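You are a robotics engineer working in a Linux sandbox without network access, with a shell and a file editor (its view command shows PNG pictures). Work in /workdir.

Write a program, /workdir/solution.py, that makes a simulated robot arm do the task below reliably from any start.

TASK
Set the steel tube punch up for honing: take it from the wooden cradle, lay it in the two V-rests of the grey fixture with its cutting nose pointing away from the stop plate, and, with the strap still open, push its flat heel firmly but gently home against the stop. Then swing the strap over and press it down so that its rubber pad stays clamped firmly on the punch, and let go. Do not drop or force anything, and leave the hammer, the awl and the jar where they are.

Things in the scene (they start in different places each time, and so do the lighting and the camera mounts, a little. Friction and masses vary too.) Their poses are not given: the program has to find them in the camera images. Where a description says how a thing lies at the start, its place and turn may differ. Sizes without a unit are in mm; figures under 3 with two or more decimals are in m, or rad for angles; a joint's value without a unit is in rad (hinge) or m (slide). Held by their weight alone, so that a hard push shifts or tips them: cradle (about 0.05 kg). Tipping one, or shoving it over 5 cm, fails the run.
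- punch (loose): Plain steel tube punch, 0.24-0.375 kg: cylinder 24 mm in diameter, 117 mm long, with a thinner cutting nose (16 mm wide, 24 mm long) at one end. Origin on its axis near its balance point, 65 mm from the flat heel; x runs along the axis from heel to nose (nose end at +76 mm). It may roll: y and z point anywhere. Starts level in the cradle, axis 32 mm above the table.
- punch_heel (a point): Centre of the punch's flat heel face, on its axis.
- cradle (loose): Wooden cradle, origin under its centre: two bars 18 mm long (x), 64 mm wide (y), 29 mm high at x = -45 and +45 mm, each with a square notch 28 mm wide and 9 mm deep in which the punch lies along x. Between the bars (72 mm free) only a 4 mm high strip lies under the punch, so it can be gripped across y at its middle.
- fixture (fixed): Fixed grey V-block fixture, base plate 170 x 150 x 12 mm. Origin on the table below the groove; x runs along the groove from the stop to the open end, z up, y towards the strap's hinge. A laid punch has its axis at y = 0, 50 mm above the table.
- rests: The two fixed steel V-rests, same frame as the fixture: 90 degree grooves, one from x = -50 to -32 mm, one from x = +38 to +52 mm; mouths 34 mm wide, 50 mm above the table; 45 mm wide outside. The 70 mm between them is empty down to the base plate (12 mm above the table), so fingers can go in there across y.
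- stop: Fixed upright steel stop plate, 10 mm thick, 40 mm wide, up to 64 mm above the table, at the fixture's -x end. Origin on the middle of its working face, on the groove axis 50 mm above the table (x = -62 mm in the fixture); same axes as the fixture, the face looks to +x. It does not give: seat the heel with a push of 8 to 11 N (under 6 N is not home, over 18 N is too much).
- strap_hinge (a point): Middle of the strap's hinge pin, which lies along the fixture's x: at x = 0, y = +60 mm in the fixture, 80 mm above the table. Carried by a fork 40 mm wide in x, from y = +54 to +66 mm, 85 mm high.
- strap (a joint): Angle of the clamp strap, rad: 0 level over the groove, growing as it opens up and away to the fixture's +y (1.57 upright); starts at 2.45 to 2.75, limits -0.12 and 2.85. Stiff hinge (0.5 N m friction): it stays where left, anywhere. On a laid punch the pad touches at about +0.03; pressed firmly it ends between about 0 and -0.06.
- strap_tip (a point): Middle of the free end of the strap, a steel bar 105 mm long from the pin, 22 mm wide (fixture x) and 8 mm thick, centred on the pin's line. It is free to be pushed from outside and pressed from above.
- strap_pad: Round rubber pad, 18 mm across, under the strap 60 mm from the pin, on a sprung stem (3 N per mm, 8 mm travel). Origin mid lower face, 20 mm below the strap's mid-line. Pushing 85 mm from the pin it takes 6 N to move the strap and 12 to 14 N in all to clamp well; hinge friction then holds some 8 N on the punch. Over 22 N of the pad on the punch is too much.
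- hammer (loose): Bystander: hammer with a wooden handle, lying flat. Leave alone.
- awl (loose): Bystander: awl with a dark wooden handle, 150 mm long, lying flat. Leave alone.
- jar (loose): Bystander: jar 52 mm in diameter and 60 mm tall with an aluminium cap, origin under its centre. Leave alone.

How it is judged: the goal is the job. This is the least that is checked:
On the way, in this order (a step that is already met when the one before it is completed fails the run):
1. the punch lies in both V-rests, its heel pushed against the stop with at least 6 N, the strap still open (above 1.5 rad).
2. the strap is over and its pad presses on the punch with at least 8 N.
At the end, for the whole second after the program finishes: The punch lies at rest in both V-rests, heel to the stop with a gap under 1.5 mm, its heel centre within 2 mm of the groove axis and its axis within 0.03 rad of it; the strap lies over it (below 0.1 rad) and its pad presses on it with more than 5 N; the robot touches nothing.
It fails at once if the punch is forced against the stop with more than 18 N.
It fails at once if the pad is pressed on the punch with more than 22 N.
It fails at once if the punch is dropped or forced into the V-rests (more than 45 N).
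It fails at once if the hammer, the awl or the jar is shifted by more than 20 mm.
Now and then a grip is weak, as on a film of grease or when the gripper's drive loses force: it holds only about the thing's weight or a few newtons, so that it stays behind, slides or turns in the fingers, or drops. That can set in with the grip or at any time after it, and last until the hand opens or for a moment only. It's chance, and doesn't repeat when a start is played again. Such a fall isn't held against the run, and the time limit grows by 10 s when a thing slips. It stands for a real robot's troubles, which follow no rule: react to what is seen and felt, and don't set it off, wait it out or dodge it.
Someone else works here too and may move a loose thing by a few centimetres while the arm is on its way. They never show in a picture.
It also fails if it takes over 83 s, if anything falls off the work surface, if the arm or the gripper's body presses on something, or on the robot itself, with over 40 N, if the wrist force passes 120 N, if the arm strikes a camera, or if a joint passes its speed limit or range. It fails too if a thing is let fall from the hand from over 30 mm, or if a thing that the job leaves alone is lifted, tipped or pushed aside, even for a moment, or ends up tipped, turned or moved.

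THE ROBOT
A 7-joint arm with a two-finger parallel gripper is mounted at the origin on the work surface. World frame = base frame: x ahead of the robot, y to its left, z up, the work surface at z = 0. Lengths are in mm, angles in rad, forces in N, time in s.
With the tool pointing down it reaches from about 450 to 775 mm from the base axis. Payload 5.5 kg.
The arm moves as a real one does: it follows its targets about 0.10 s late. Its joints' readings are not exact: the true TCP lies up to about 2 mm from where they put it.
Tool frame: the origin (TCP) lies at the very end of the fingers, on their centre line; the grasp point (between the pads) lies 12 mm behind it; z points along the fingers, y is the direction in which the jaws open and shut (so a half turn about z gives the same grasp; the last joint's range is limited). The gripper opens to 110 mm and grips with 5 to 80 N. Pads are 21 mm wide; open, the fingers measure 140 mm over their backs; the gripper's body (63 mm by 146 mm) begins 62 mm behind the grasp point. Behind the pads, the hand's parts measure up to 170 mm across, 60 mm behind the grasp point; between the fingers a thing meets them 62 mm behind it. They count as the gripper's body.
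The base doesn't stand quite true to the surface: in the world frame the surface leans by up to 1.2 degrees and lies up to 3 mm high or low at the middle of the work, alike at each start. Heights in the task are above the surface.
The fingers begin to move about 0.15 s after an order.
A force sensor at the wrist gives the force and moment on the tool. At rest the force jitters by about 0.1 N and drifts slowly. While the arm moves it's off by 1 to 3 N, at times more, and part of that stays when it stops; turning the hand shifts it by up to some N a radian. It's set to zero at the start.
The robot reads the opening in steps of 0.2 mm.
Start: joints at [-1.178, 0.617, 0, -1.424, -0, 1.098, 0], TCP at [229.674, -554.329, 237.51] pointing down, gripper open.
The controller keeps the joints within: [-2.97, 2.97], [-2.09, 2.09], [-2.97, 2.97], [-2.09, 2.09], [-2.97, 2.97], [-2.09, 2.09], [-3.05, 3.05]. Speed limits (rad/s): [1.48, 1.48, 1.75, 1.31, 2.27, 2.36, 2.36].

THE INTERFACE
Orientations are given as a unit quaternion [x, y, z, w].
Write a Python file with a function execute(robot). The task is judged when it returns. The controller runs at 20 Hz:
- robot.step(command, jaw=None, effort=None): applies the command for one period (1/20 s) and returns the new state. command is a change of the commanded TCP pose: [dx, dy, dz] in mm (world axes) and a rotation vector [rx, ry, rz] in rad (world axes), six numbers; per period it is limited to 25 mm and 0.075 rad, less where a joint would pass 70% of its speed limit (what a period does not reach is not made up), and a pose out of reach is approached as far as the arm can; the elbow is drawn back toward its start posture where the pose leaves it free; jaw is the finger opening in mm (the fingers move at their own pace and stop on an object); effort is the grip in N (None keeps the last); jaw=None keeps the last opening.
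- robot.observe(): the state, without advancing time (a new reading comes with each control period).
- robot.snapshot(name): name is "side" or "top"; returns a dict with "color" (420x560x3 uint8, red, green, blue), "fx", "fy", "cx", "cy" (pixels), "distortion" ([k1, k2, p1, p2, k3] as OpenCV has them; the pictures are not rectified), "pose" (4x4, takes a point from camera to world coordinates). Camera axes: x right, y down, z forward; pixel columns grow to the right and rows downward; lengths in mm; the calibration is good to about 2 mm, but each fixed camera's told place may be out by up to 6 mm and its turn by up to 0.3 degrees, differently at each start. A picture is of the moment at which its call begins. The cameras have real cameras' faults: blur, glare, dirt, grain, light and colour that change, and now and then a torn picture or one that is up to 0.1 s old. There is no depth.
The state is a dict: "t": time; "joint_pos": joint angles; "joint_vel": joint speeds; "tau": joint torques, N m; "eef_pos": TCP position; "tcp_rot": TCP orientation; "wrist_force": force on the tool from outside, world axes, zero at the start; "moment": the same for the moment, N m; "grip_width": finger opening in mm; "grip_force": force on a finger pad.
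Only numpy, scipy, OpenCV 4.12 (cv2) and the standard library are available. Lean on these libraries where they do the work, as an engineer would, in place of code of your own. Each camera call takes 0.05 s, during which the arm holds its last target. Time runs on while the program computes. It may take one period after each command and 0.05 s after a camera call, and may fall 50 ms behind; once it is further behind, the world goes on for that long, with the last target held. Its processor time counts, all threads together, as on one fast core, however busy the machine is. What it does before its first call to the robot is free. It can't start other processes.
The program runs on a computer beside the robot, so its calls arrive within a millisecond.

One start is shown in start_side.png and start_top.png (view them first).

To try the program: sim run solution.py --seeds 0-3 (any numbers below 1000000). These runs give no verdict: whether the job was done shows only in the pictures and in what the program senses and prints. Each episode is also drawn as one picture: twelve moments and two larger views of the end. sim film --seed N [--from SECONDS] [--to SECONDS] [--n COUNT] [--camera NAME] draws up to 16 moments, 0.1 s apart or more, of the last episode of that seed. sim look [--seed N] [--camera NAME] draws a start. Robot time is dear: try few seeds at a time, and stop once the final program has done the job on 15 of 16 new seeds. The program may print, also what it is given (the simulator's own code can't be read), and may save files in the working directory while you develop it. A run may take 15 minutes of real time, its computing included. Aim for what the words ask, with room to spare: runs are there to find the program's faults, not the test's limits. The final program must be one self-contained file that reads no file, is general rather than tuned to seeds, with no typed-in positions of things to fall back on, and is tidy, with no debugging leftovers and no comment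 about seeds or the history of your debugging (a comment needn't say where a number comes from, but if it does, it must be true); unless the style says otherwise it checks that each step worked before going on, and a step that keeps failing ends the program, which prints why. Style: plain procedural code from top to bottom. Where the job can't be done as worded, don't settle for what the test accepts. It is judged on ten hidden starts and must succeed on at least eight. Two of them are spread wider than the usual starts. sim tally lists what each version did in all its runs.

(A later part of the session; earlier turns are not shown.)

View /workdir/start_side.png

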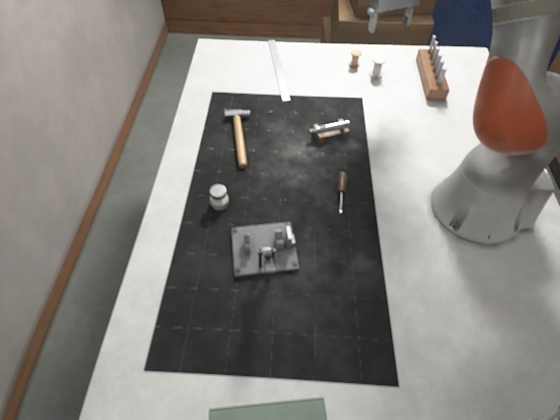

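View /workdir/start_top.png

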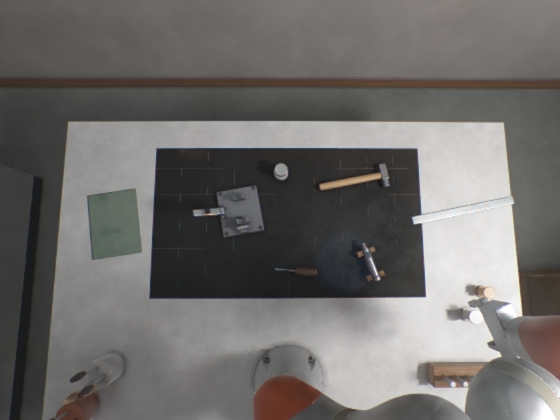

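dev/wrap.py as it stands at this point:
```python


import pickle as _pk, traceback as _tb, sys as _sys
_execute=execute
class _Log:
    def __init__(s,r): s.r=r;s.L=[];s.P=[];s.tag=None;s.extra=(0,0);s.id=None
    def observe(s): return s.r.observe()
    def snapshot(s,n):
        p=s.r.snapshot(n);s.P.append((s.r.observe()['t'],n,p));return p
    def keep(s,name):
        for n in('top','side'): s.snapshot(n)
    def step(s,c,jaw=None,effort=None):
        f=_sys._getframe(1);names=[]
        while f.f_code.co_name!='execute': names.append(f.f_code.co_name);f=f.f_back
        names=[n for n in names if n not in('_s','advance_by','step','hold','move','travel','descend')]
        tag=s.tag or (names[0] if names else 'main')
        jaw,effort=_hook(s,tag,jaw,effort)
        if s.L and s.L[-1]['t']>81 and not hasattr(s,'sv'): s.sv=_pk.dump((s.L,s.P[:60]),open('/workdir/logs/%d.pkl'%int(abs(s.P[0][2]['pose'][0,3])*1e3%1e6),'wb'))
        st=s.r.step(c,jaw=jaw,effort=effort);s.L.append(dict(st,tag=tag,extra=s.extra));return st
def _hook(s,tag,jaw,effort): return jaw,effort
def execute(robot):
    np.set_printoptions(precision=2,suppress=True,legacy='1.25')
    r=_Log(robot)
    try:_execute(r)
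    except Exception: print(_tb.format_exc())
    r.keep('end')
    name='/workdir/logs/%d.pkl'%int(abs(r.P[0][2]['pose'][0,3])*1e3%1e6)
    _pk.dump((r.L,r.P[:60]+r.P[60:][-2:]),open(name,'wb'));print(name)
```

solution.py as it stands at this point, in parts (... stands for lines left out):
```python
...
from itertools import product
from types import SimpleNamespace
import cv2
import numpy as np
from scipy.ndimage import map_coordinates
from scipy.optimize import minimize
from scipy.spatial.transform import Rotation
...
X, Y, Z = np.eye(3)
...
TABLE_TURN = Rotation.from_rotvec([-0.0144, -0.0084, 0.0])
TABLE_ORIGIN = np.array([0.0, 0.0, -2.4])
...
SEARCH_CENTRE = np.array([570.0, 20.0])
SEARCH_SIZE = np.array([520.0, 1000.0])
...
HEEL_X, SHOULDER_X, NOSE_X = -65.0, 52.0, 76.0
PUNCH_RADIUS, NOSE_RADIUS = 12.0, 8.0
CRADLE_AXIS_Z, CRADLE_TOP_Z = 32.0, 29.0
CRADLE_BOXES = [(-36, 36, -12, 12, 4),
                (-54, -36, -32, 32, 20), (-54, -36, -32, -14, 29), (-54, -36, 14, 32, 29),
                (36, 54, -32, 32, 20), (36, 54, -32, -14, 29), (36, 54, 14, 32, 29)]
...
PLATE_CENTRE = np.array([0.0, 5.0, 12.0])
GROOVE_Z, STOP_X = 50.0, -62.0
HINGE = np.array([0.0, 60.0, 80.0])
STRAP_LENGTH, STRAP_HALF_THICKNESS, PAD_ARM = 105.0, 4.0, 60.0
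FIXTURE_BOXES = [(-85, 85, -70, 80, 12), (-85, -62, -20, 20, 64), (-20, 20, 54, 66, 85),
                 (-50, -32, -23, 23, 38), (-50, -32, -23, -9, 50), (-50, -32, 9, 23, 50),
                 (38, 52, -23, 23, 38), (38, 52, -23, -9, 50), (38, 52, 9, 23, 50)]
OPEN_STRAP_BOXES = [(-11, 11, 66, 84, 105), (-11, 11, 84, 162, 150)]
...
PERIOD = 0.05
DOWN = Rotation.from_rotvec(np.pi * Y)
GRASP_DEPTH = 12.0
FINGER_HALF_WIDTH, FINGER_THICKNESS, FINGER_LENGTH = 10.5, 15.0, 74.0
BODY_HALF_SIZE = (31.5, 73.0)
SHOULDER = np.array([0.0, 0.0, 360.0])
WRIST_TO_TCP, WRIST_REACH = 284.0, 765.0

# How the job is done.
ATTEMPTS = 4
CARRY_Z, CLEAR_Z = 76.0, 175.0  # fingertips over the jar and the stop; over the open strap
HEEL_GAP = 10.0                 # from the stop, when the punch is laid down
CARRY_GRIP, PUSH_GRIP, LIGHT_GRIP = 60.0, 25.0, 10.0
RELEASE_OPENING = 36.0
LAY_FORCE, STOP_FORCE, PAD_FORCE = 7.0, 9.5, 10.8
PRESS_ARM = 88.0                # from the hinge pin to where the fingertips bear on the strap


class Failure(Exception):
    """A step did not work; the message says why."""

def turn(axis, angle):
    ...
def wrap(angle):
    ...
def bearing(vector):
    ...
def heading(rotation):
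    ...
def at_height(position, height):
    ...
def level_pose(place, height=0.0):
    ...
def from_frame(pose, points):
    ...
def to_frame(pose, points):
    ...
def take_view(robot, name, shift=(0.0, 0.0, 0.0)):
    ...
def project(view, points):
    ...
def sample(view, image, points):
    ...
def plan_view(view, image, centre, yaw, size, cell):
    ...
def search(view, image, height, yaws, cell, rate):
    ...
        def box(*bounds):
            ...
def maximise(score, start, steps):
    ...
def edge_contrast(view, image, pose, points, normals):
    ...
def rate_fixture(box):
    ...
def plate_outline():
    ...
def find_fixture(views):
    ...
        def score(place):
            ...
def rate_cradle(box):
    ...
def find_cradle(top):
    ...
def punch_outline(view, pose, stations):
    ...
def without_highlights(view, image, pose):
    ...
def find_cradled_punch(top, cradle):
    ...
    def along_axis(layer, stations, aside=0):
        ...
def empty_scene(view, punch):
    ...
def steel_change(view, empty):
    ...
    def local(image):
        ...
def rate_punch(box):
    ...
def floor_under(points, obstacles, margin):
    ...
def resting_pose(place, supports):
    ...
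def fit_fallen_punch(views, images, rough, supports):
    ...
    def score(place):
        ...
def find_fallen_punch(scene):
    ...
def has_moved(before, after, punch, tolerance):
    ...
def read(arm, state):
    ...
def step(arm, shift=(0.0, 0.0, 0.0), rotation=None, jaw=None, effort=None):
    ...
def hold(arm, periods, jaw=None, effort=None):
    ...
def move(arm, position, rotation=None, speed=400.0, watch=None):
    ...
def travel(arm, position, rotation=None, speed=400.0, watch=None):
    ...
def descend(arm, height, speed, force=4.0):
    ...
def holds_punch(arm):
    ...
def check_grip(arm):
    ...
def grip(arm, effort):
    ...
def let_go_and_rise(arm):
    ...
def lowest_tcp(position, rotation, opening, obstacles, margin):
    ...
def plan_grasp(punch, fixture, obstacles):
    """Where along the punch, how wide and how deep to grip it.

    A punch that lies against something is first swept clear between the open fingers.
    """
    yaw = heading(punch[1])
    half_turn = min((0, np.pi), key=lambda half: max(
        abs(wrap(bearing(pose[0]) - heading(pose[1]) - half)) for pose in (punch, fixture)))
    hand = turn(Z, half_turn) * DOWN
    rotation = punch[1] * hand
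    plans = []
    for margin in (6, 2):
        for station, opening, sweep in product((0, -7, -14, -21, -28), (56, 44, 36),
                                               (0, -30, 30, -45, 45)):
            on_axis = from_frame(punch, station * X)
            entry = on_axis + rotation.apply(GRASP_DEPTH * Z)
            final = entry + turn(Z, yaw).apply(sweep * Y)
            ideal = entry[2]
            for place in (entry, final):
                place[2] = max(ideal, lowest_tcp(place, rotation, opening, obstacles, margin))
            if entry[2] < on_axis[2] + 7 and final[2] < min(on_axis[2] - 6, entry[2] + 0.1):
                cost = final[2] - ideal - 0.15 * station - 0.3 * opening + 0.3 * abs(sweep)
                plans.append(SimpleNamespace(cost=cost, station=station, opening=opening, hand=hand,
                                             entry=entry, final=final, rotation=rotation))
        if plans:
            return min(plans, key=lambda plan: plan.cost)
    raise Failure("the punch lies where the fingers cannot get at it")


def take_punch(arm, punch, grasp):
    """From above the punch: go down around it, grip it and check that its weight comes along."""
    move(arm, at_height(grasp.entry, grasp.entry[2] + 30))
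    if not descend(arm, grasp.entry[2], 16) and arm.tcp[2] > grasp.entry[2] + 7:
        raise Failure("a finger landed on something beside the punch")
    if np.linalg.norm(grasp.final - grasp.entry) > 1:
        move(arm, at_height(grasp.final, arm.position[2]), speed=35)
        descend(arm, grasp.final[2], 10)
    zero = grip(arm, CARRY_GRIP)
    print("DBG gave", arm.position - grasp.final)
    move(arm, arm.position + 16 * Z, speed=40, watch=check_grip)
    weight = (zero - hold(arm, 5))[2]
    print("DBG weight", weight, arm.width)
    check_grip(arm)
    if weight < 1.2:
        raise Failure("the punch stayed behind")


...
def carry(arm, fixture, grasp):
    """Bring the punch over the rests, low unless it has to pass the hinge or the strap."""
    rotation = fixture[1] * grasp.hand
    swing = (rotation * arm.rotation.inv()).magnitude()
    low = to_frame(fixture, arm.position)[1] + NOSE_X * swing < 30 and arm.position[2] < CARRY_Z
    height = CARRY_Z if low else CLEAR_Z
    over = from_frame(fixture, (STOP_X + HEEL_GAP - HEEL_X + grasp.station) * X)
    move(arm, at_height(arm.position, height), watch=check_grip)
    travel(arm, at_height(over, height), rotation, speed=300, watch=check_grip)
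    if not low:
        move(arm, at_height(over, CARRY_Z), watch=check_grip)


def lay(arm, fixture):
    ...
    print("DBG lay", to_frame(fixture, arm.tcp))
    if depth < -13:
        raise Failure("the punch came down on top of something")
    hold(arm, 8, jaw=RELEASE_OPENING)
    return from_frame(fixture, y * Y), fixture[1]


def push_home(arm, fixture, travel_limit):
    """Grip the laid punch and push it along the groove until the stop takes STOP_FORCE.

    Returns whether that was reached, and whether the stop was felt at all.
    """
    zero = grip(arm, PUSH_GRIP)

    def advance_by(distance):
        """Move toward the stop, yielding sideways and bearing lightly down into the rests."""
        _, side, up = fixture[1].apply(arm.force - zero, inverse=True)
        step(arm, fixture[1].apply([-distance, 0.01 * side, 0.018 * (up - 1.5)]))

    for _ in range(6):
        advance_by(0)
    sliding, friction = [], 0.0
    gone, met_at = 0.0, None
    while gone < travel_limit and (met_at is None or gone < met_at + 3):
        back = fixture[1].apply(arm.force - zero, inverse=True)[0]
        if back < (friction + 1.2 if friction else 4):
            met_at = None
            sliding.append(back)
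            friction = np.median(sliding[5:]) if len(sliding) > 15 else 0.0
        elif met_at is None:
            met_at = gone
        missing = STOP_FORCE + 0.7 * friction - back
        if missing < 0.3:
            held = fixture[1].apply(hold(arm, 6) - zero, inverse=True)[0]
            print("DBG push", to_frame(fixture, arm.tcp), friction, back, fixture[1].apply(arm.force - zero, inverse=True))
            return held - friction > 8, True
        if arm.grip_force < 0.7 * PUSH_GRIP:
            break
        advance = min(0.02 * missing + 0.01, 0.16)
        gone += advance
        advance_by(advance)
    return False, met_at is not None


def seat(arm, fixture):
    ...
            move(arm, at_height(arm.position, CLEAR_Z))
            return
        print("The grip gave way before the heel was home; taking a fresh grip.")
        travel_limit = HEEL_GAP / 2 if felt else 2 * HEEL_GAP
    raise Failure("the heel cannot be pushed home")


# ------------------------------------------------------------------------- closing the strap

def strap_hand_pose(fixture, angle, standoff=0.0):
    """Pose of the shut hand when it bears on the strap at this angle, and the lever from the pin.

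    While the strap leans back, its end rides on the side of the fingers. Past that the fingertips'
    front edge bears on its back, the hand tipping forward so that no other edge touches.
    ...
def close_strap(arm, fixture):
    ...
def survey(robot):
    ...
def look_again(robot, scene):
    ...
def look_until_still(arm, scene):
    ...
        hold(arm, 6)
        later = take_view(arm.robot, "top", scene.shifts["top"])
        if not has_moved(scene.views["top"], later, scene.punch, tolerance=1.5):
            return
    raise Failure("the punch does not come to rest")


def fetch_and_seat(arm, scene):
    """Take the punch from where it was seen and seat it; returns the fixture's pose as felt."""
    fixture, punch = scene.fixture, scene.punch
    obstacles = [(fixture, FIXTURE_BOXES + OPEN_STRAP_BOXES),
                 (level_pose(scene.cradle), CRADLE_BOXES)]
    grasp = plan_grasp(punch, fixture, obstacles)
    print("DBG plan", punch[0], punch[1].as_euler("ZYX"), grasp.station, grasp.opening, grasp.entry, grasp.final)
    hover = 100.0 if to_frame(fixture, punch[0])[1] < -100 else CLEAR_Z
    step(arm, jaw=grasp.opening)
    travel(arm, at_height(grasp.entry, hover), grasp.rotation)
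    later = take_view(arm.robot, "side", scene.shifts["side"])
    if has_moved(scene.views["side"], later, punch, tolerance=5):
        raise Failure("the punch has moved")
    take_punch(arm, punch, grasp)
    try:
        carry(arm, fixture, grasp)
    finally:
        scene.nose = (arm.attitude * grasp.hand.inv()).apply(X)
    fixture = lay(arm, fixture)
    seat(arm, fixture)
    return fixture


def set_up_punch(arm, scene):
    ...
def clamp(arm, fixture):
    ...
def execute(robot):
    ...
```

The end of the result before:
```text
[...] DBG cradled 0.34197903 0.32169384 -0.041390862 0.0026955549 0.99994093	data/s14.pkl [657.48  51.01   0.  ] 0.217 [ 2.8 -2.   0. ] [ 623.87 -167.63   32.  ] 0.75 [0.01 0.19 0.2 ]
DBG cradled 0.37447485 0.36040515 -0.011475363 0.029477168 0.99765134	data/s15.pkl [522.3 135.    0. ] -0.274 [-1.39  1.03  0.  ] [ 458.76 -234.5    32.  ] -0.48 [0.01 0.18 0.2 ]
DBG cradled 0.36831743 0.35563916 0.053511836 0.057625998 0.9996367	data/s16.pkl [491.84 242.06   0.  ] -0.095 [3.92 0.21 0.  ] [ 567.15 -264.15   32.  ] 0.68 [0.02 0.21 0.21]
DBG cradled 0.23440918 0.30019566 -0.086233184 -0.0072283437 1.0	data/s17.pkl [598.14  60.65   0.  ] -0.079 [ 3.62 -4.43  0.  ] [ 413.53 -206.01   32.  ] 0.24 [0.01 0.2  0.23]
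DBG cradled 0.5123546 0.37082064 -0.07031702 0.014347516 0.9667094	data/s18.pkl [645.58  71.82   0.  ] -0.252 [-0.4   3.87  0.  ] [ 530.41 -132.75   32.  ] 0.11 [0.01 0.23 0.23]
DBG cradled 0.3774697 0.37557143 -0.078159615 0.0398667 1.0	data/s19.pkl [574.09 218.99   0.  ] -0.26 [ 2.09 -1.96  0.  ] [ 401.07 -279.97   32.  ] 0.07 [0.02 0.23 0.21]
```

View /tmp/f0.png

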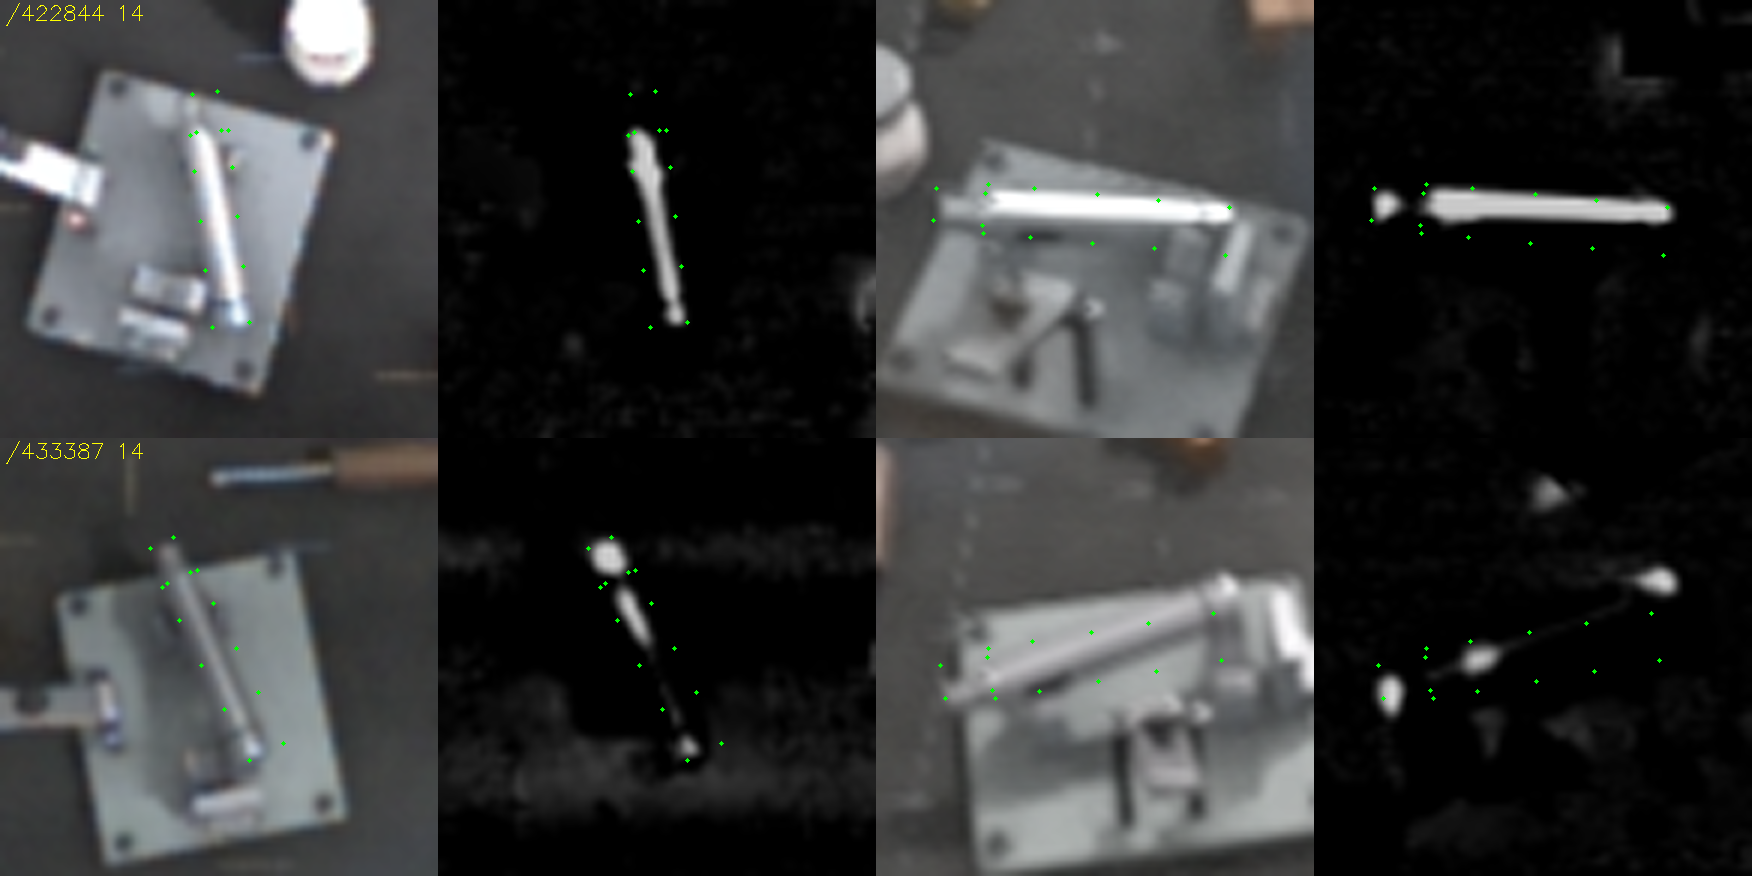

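```bash
cd /workdir; python3 - <<'E'
s=open('solution.py').read()
def rep(a,b):
    global s
    assert s.count(a)==1,a
    s=s.replace(a,b)
def between(a,b,new):
    global s
    i=s.index(a);j=s.index(b,i);s=s[:i]+new+s[j:]
rep('''    rotation = punch[1] * hand
''','''    # A fallen punch's tilt is only roughly known, so the hand goes half way to meet it.
    rotation = turn(Z, yaw) * turn(Y, -np.arcsin(punch[1].apply(X)[2]) / 2) * hand
''')
rep('''    move(arm, at_height(grasp.entry, grasp.entry[2] + 30))
''','')
rep('def take_punch(arm, punch, grasp):','def take_punch(arm, grasp):')
between('    hover = 100.0','    try:\n        carry','''    step(arm, jaw=grasp.opening)
    in_the_open = to_frame(fixture, punch[0])[1] < -130
    travel(arm, at_height(grasp.entry, HOVER_Z if in_the_open else CLEAR_Z), grasp.rotation)
    check_unmoved(arm, scene)
    move(arm, grasp.entry + 32 * Z)
    if in_the_open:  # nearer to the side camera the lowered hand would hide the punch
        check_unmoved(arm, scene)
    take_punch(arm, grasp)
''')
rep('def fetch_and_seat','''def check_unmoved(arm, scene):
    later = take_view(arm.robot, "side", scene.shifts["side"])
    if has_moved(scene.views["side"], later, scene.punch, tolerance=5):
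        raise Failure("the punch has moved")


def fetch_and_seat''')
rep('CARRY_Z, CLEAR_Z = 76.0, 175.0  # fingertips over the jar and the stop; over the open strap','''CARRY_Z = 76.0                  # fingertip height that clears the jar and the stop
HOVER_Z = 100.0                 # ... that leaves the side camera a full view of the punch
CLEAR_Z = 175.0                 # ... that clears the open strap''')
rep('7.0, 9.5, 10.8','7.0, 9.3, 10.8')
between('def push_home','# ------------------------------------------------------------------------- closing','''def creep(arm, fixture, zero, distance):
    """One step toward the stop, yielding sideways and bearing lightly down into the rests."""
    _, side, up = fixture[1].apply(arm.force - zero, inverse=True)
    step(arm, fixture[1].apply([-distance, 0.01 * side, 0.018 * (up - 1.5)]))


def push_home(arm, fixture, travel_limit):
    """Grip the laid punch and push it along the groove until the stop takes STOP_FORCE.

    Returns the force on the stop, or None if the grip gave way, and whether the stop was felt.
    """
    zero = grip(arm, PUSH_GRIP)
    for _ in range(6):
        creep(arm, fixture, zero, 0)
    sliding, friction, free_limit = [], 1.2, 4.0
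    gone, met_at = 0.0, None
    while gone < travel_limit and (met_at is None or gone < met_at + 3):
        back = fixture[1].apply(arm.force - zero, inverse=True)[0]
        if back < free_limit:
            met_at = None
            sliding.append(back)
            if len(sliding) > 15:
                friction = np.median(sliding[5:])
                free_limit = friction + 1.2
        elif met_at is None:
            met_at = gone
        rests_share = 0.6 * friction  # the rests' friction partly relaxes once the punch stands
        missing = STOP_FORCE + rests_share - back
        if missing < 0.3:
            force = fixture[1].apply(hold(arm, 6) - zero, inverse=True)[0] - rests_share
            print("DBG push", to_frame(fixture, arm.tcp), friction, back, fixture[1].apply(arm.force - zero, inverse=True))
            return (force if force > 8.3 else None), True
        if arm.grip_force < 0.7 * PUSH_GRIP:
            break
        distance = min(0.02 * missing + 0.01, 0.16)
        gone += distance
        creep(arm, fixture, zero, distance)
    return None, met_at is not None


def seat(arm, fixture):
    """Seat the heel of the laid punch on the stop and leave the open hand above it."""
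    travel_limit = 2 * HEEL_GAP
    for _ in range(ATTEMPTS + 1):
        move(arm, from_frame(fixture, [LAID_X, 0, GROOVE_Z - GRASP_DEPTH]), speed=50)
        force, felt = push_home(arm, fixture, travel_limit)
        hold(arm, 7, jaw=RELEASE_OPENING)
        if force:
            print(f"The heel was pushed home with {force:.1f} N.")
            move(arm, at_height(arm.position, CLEAR_Z))
            return
        print("The heel is not home yet; taking a fresh grip.")
        travel_limit = HEEL_GAP / 2 if felt else 2 * HEEL_GAP
    raise Failure("the heel cannot be pushed home")


''')
rep('(STOP_X + HEEL_GAP - HEEL_X + grasp.station)','(LAID_X + grasp.station)')
rep('CARRY_GRIP, PUSH_GRIP, LIGHT_GRIP =','LAID_X = STOP_X + HEEL_GAP - HEEL_X\nCARRY_GRIP, PUSH_GRIP, LIGHT_GRIP =')
open('solution.py','w').write(s)
E
sed -i "s/'advance_by'/'creep'/" dev/wrap.py
cat solution.py dev/wrap.py dev/drop.py > dev/t.py; sim run dev/t.py --seeds 17-18 | grep -vE "drawn|cradled|printed"; cat solution.py dev/wrap.py > dev/t.py; sim run dev/t.py --seeds 20-27 | grep -vE "drawn|cradled|printed|gave|weight"
```

```text
seed 17: ran (52.7 s, 0.5 s of it while the program computed)
  peaks (forces smoothed over 0.04 s; joint_speed as a share of its limit): {'wrist_N': 12.62, 'joint_speed': 0.49}
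    DBG fixture [598.07  60.59   0.  ] -0.07843940485122494 [ 3.54 -4.49  0.  ]
    DBG plan [ 418.01 -210.27   32.  ] [0.24 0.   0.  ] 0 56 [ 418.01 -210.27   20.  ] [ 418.01 -210.27   20.  ]
    DBG moved 0.9847346544265747 0.0
    DBG moved 0.9084571599960327 0.0
    DBG gave [0. 0. 0.]
    DBG weight 2.96842114543327 23.040000000000003
    HARNESS drop at 0.7470927871283579 [588.62   2.47  78.44] 10.4917
    Attempt 1 at the punch: the punch slipped out of the fingers.
    DBG found 0.24133458733558655 [39.34  1.14 25.  ] 3.138439404851225
    DBG fits [(0.345, array([28.28, -1.35, 49.44])), (0.332, array([17.94, -1.71, 50.  ]))]
    DBG moved 0.9992318153381348 0.0
    DBG plan [615.81  57.48  50.  ] [-0.07  0.    0.  ] 0 56 [615.81  57.48  38.  ] [615.81  57.48  38.  ]
    DBG moved 0.8162921667098999 1.5
    DBG gave [ 0. -0.  0.]
    DBG weight 2.871855000175619 23.040000000000003
    DBG lay [13.06 -1.61 37.92]
    DBG push [ 4.84  0.12 38.04] 0.9938260462530658 9.704468133471059 [10.04 -0.03  1.08]
    The heel was pushed home with 9.4 N.
    DBG press -0.0384768905164523 401.86699565536804 11.349843013028396 [-1.32  2.77 12.27] [ 0.14 -0.28 -0.14] -1.2496097853891355
    Done: the punch is home and the pad was pressed on it with about 11 N.
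    /workdir/logs/440301.pkl
seed 18: ran (56.52 s, 0.62 s of it while the program computed)
  peaks (forces smoothed over 0.04 s; joint_speed as a share of its limit): {'wrist_N': 13.14, 'joint_speed': 0.48}
    DBG fixture [645.58  71.89   0.  ] -0.25261732960620237 [-0.39  3.88  0.  ]
    DBG plan [ 530.05 -128.99   32.  ] [0.11 0.   0.  ] 0 56 [ 530.05 -128.99   20.  ] [ 530.05 -128.99   20.  ]
    DBG moved 0.9411649703979492 2.121320343559643
    DBG moved 0.7969769835472107 1.5
    DBG gave [ 0.23 -2.09 -0.  ]
    DBG weight 3.0726255447061024 23.040000000000003
    HARNESS drop at 0.7268853906043171 [637.67  23.48  78.51] 10.575
    Attempt 1 at the punch: the punch slipped out of the fingers.
    DBG found 0.22172053158283234 [  9.34 -19.39  25.  ] 0.43261732960620236
    DBG fits [(0.208, array([  7.93, -17.48,  40.9 ])), (0.208, array([ 17.74, -14.97,  42.72]))]
    DBG moved 0.9981789588928223 0.0
    DBG plan [648.89  52.98  40.9 ] [ 0.15 -0.25 -0.  ] 0 56 [650.39  53.21  29.  ] [650.39  53.21  29.  ]
    DBG moved 0.9552749395370483 0.0
    The grip is weak; taking a fresh one.
    DBG gave [ 0.73 -4.85 -0.  ]
    DBG weight 3.2334011541703203 23.580000000000002
    DBG lay [13.1  -6.69 36.51]
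    DBG push [ 6.74  0.06 38.08] 1.2239710143895128 9.832694063686866 [10.09 -0.29  1.13]
    The heel was pushed home with 9.4 N.
    DBG press -0.0444768905164523 413.4879851643889 11.730797919731772 [-1.31  1.79 12.68] [ 0.05 -0.06 -0.13] -1.1000347684934122
    Done: the punch is home and the pad was pressed on it with about 12 N.
    /workdir/logs/422844.pkl
2 run
seed 20: ran (40.58 s, 0.33 s of it while the program computed)
  peaks (forces smoothed over 0.04 s; joint_speed as a share of its limit): {'wrist_N': 12.53, 'joint_speed': 0.41}
    DBG fixture [582.74 179.33   0.  ] 0.014499472745743845 [2.75 1.47 0.  ]
    DBG plan [ 419.75 -323.98   32.  ] [0.18 0.   0.  ] 0 56 [ 419.75 -323.98   20.  ] [ 419.75 -323.98   20.  ]
    DBG moved 0.9989618062973022 0.0
    DBG moved 0.8930463790893555 0.0
    DBG lay [13.12  3.16 37.81]
    DBG push [ 1.21  0.03 38.07] 1.3302727753744459 9.924561468603066 [10.28 -0.22  1.06]
    The heel was pushed home with 9.4 N.
    DBG press -0.0384768905164523 389.21933034658326 11.343154255287766 [-1.26  1.88 12.13] [ 0.01 -0.36 -0.36] -1.5207240309493164
    Done: the punch is home and the pad was pressed on it with about 11 N.
    /workdir/logs/434542.pkl
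seed 21: ran (40.13 s, 0.28 s of it while the program computed)
  peaks (forces smoothed over 0.04 s; joint_speed as a share of its limit): {'wrist_N': 12.47, 'joint_speed': 0.52}
    DBG fixture [592.6  165.14   0.  ] -0.24401940699739658 [-5.19 -1.07  0.  ]
    DBG plan [ 598.07 -247.03   32.  ] [-0.29  0.    0.  ] 0 56 [ 598.07 -247.03   20.  ] [ 598.07 -247.03   20.  ]
    DBG moved 0.9801813960075378 0.0
    DBG moved 0.7651474475860596 1.5
    DBG lay [13.03 -5.46 37.96]
    DBG push [ 3.33  0.1  38.07] 1.5710214780191845 10.179259107259737 [10.36 -0.16  0.95]
    The heel was pushed home with 9.5 N.
    DBG press -0.0384768905164523 431.80778020126274 11.2699584642578 [-1.18  1.85 12.57] [-0.13  0.05 -0.2 ] -2.0778685401788697
    Done: the punch is home and the pad was pressed on it with about 11 N.
    /workdir/logs/434131.pkl
seed 22: ran (38.89 s, 0.29 s of it while the program computed)
  peaks (forces smoothed over 0.04 s; joint_speed as a share of its limit): {'wrist_N': 13.31, 'joint_speed': 0.41}
    DBG fixture [607.12 200.36   0.  ] 0.09245774956070031 [-0.93  1.75  0.  ]
    DBG plan [ 519.4  -194.23   32.  ] [-0.  0.  0.] 0 56 [ 519.4  -194.23   20.  ] [ 519.4  -194.23   20.  ]
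    DBG moved 0.996658205986023 0.0
    DBG moved 0.916483461856842 0.0
    DBG lay [13.04  0.33 37.93]
    DBG push [ 2.95  0.05 38.09] 1.5829755095872313 9.999260738986342 [10.22  0.06  1.05]
    The heel was pushed home with 9.3 N.
    DBG press -0.0444768905164523 445.2316785609552 11.69759800491007 [-1.27  2.49 13.02] [ 0.14 -0.07  0.28] -1.408729215901511
    Done: the punch is home and the pad was pressed on it with about 12 N.
    /workdir/logs/406887.pkl
seed 23: ran (42.58 s, 0.28 s of it while the program computed)
  peaks (forces smoothed over 0.04 s; joint_speed as a share of its limit): {'wrist_N': 12.47, 'joint_speed': 0.45}
    DBG fixture [584.46  83.82   0.  ] -0.23033164869624656 [-0.94  1.97  0.  ]
    DBG plan [ 633.   -162.63   32.  ] [0.1 0.  0. ] 0 56 [ 633.   -162.63   20.  ] [ 633.   -162.63   20.  ]
    DBG moved 0.9919837713241577 0.0
    DBG moved 0.820806622505188 0.0
    The grip is weak; taking a fresh one.
    The grip is weak; taking a fresh one.
    DBG lay [13.11  2.47 37.93]
    DBG push [ 1.04 -0.04 38.08] 1.2139208847454142 9.731019330959793 [10.18 -0.39  1.09]
    The heel was pushed home with 9.4 N.
    DBG press -0.0384768905164523 438.35798475698755 11.25901233151264 [-1.25  1.24 12.64] [0.13 0.02 0.12] -1.6687326671879672
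    Done: the punch is home and the pad was pressed on it with about 11 N.
    /workdir/logs/424863.pkl
seed 24: ran (38.22 s, 0.32 s of it while the program computed)
  peaks (forces smoothed over 0.04 s; joint_speed as a share of its limit): {'wrist_N': 12.78, 'joint_speed': 0.39}
    DBG fixture [646.17  91.07   0.  ] 0.007506212662191657 [ 4.15 -6.17  0.  ]
    DBG plan [ 619.38 -202.12   32.  ] [-0.48  0.    0.  ] 0 56 [ 619.38 -202.12   20.  ] [ 619.38 -202.12   20.  ]
    DBG moved 0.9667248725891113 0.0
    DBG moved 0.8207733035087585 0.0
    DBG lay [13.06 -2.1  40.51]
    DBG push [ 4.18  0.02 38.08] 1.3301572266228148 9.834379266267723 [10.24 -0.11  1.01]
    The heel was pushed home with 9.4 N.
    DBG press -0.0414768905164523 431.8731372028159 11.275371359952409 [-1.28  2.36 12.57] [0.11 0.04 0.03] -1.6929130690094996
    Done: the punch is home and the pad was pressed on it with about 11 N.
    /workdir/logs/424285.pkl
seed 25: ran (38.78 s, 0.42 s of it while the program computed)
  peaks (forces smoothed over 0.04 s; joint_speed as a share of its limit): {'wrist_N': 12.7, 'joint_speed': 0.36}
    DBG fixture [477.57 110.74   0.  ] -0.07669847756141585 [1.59 2.77 0.  ]
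    DBG plan [ 516.59 -386.72   32.  ] [-0.16  0.    0.  ] 0 56 [ 516.59 -386.72   20.  ] [ 516.59 -386.72   20.  ]
    DBG moved 0.9024012088775635 1.5
    DBG moved 0.820155143737793 1.5
    DBG lay [13.03 -1.49 37.83]
    DBG push [ 4.02  0.12 38.04] 1.2268865902533155 9.850274883123406 [10.18 -0.53  0.71]
    The heel was pushed home with 9.4 N.
    DBG press -0.0384768905164523 454.2732486069366 11.035634195717055 [-0.87  1.55 12.66] [ 0.11 -0.    0.28] -1.5998524567453822
    Done: the punch is home and the pad was pressed on it with about 11 N.
    /workdir/logs/409712.pkl
seed 26: ran (39.77 s, 0.22 s of it while the program computed)
  peaks (forces smoothed over 0.04 s; joint_speed as a share of its limit): {'wrist_N': 12.4, 'joint_speed': 0.4}
    DBG fixture [597.71 161.79   0.  ] 0.12343903743301364 [4.6 1.2 0. ]
    DBG plan [ 530.08 -250.4    32.  ] [-0.73  0.    0.  ] 0 56 [ 530.08 -250.4    20.  ] [ 530.08 -250.4    20.  ]
    DBG moved 0.9813472032546997 0.0
    DBG moved 0.8464953899383545 0.0
    DBG lay [13.05 -1.86 38.03]
    DBG push [ 0.78 -0.21 38.08] 1.5185974089661751 9.983315076483906 [10.18 -0.05  0.94]
    The heel was pushed home with 9.3 N.
    DBG press -0.0384768905164523 457.9170286563216 11.244859767699072 [-1.22 -0.69 12.86] [-0.01 -0.09 -0.04] -0.6860522758071649
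    Done: the punch is home and the pad was pressed on it with about 11 N.
    /workdir/logs/438675.pkl
seed 27: ran (39.53 s, 0.28 s of it while the program computed)
  peaks (forces smoothed over 0.04 s; joint_speed as a share of its limit): {'wrist_N': 15.24, 'joint_speed': 0.45}
    DBG fixture [475.74 209.19   0.  ] -0.10386311278622548 [-4.29  4.06  0.  ]
    DBG plan [ 536.65 -234.65   32.  ] [-0.05  0.    0.  ] 0 56 [ 536.65 -234.65   20.  ] [ 536.65 -234.65   20.  ]
    DBG moved 0.9925742149353027 0.0
    DBG moved 0.8645656108856201 0.0
    The grip is weak; taking a fresh one.
    DBG lay [13.01 -0.03 37.87]
    DBG push [ 5.29  0.05 38.03] 1.4780669026309026 9.921361895984084 [10.41 -0.7   0.67]
    The heel was pushed home with 9.5 N.
    DBG press -0.0384768905164523 469.77461386794255 11.703384233007915 [-1.03  1.4  13.29] [ 0.13 -0.16  0.29] -1.7207218587847173
    Done: the punch is home and the pad was pressed on it with about 12 N.
    /workdir/logs/413100.pkl
8 run
```

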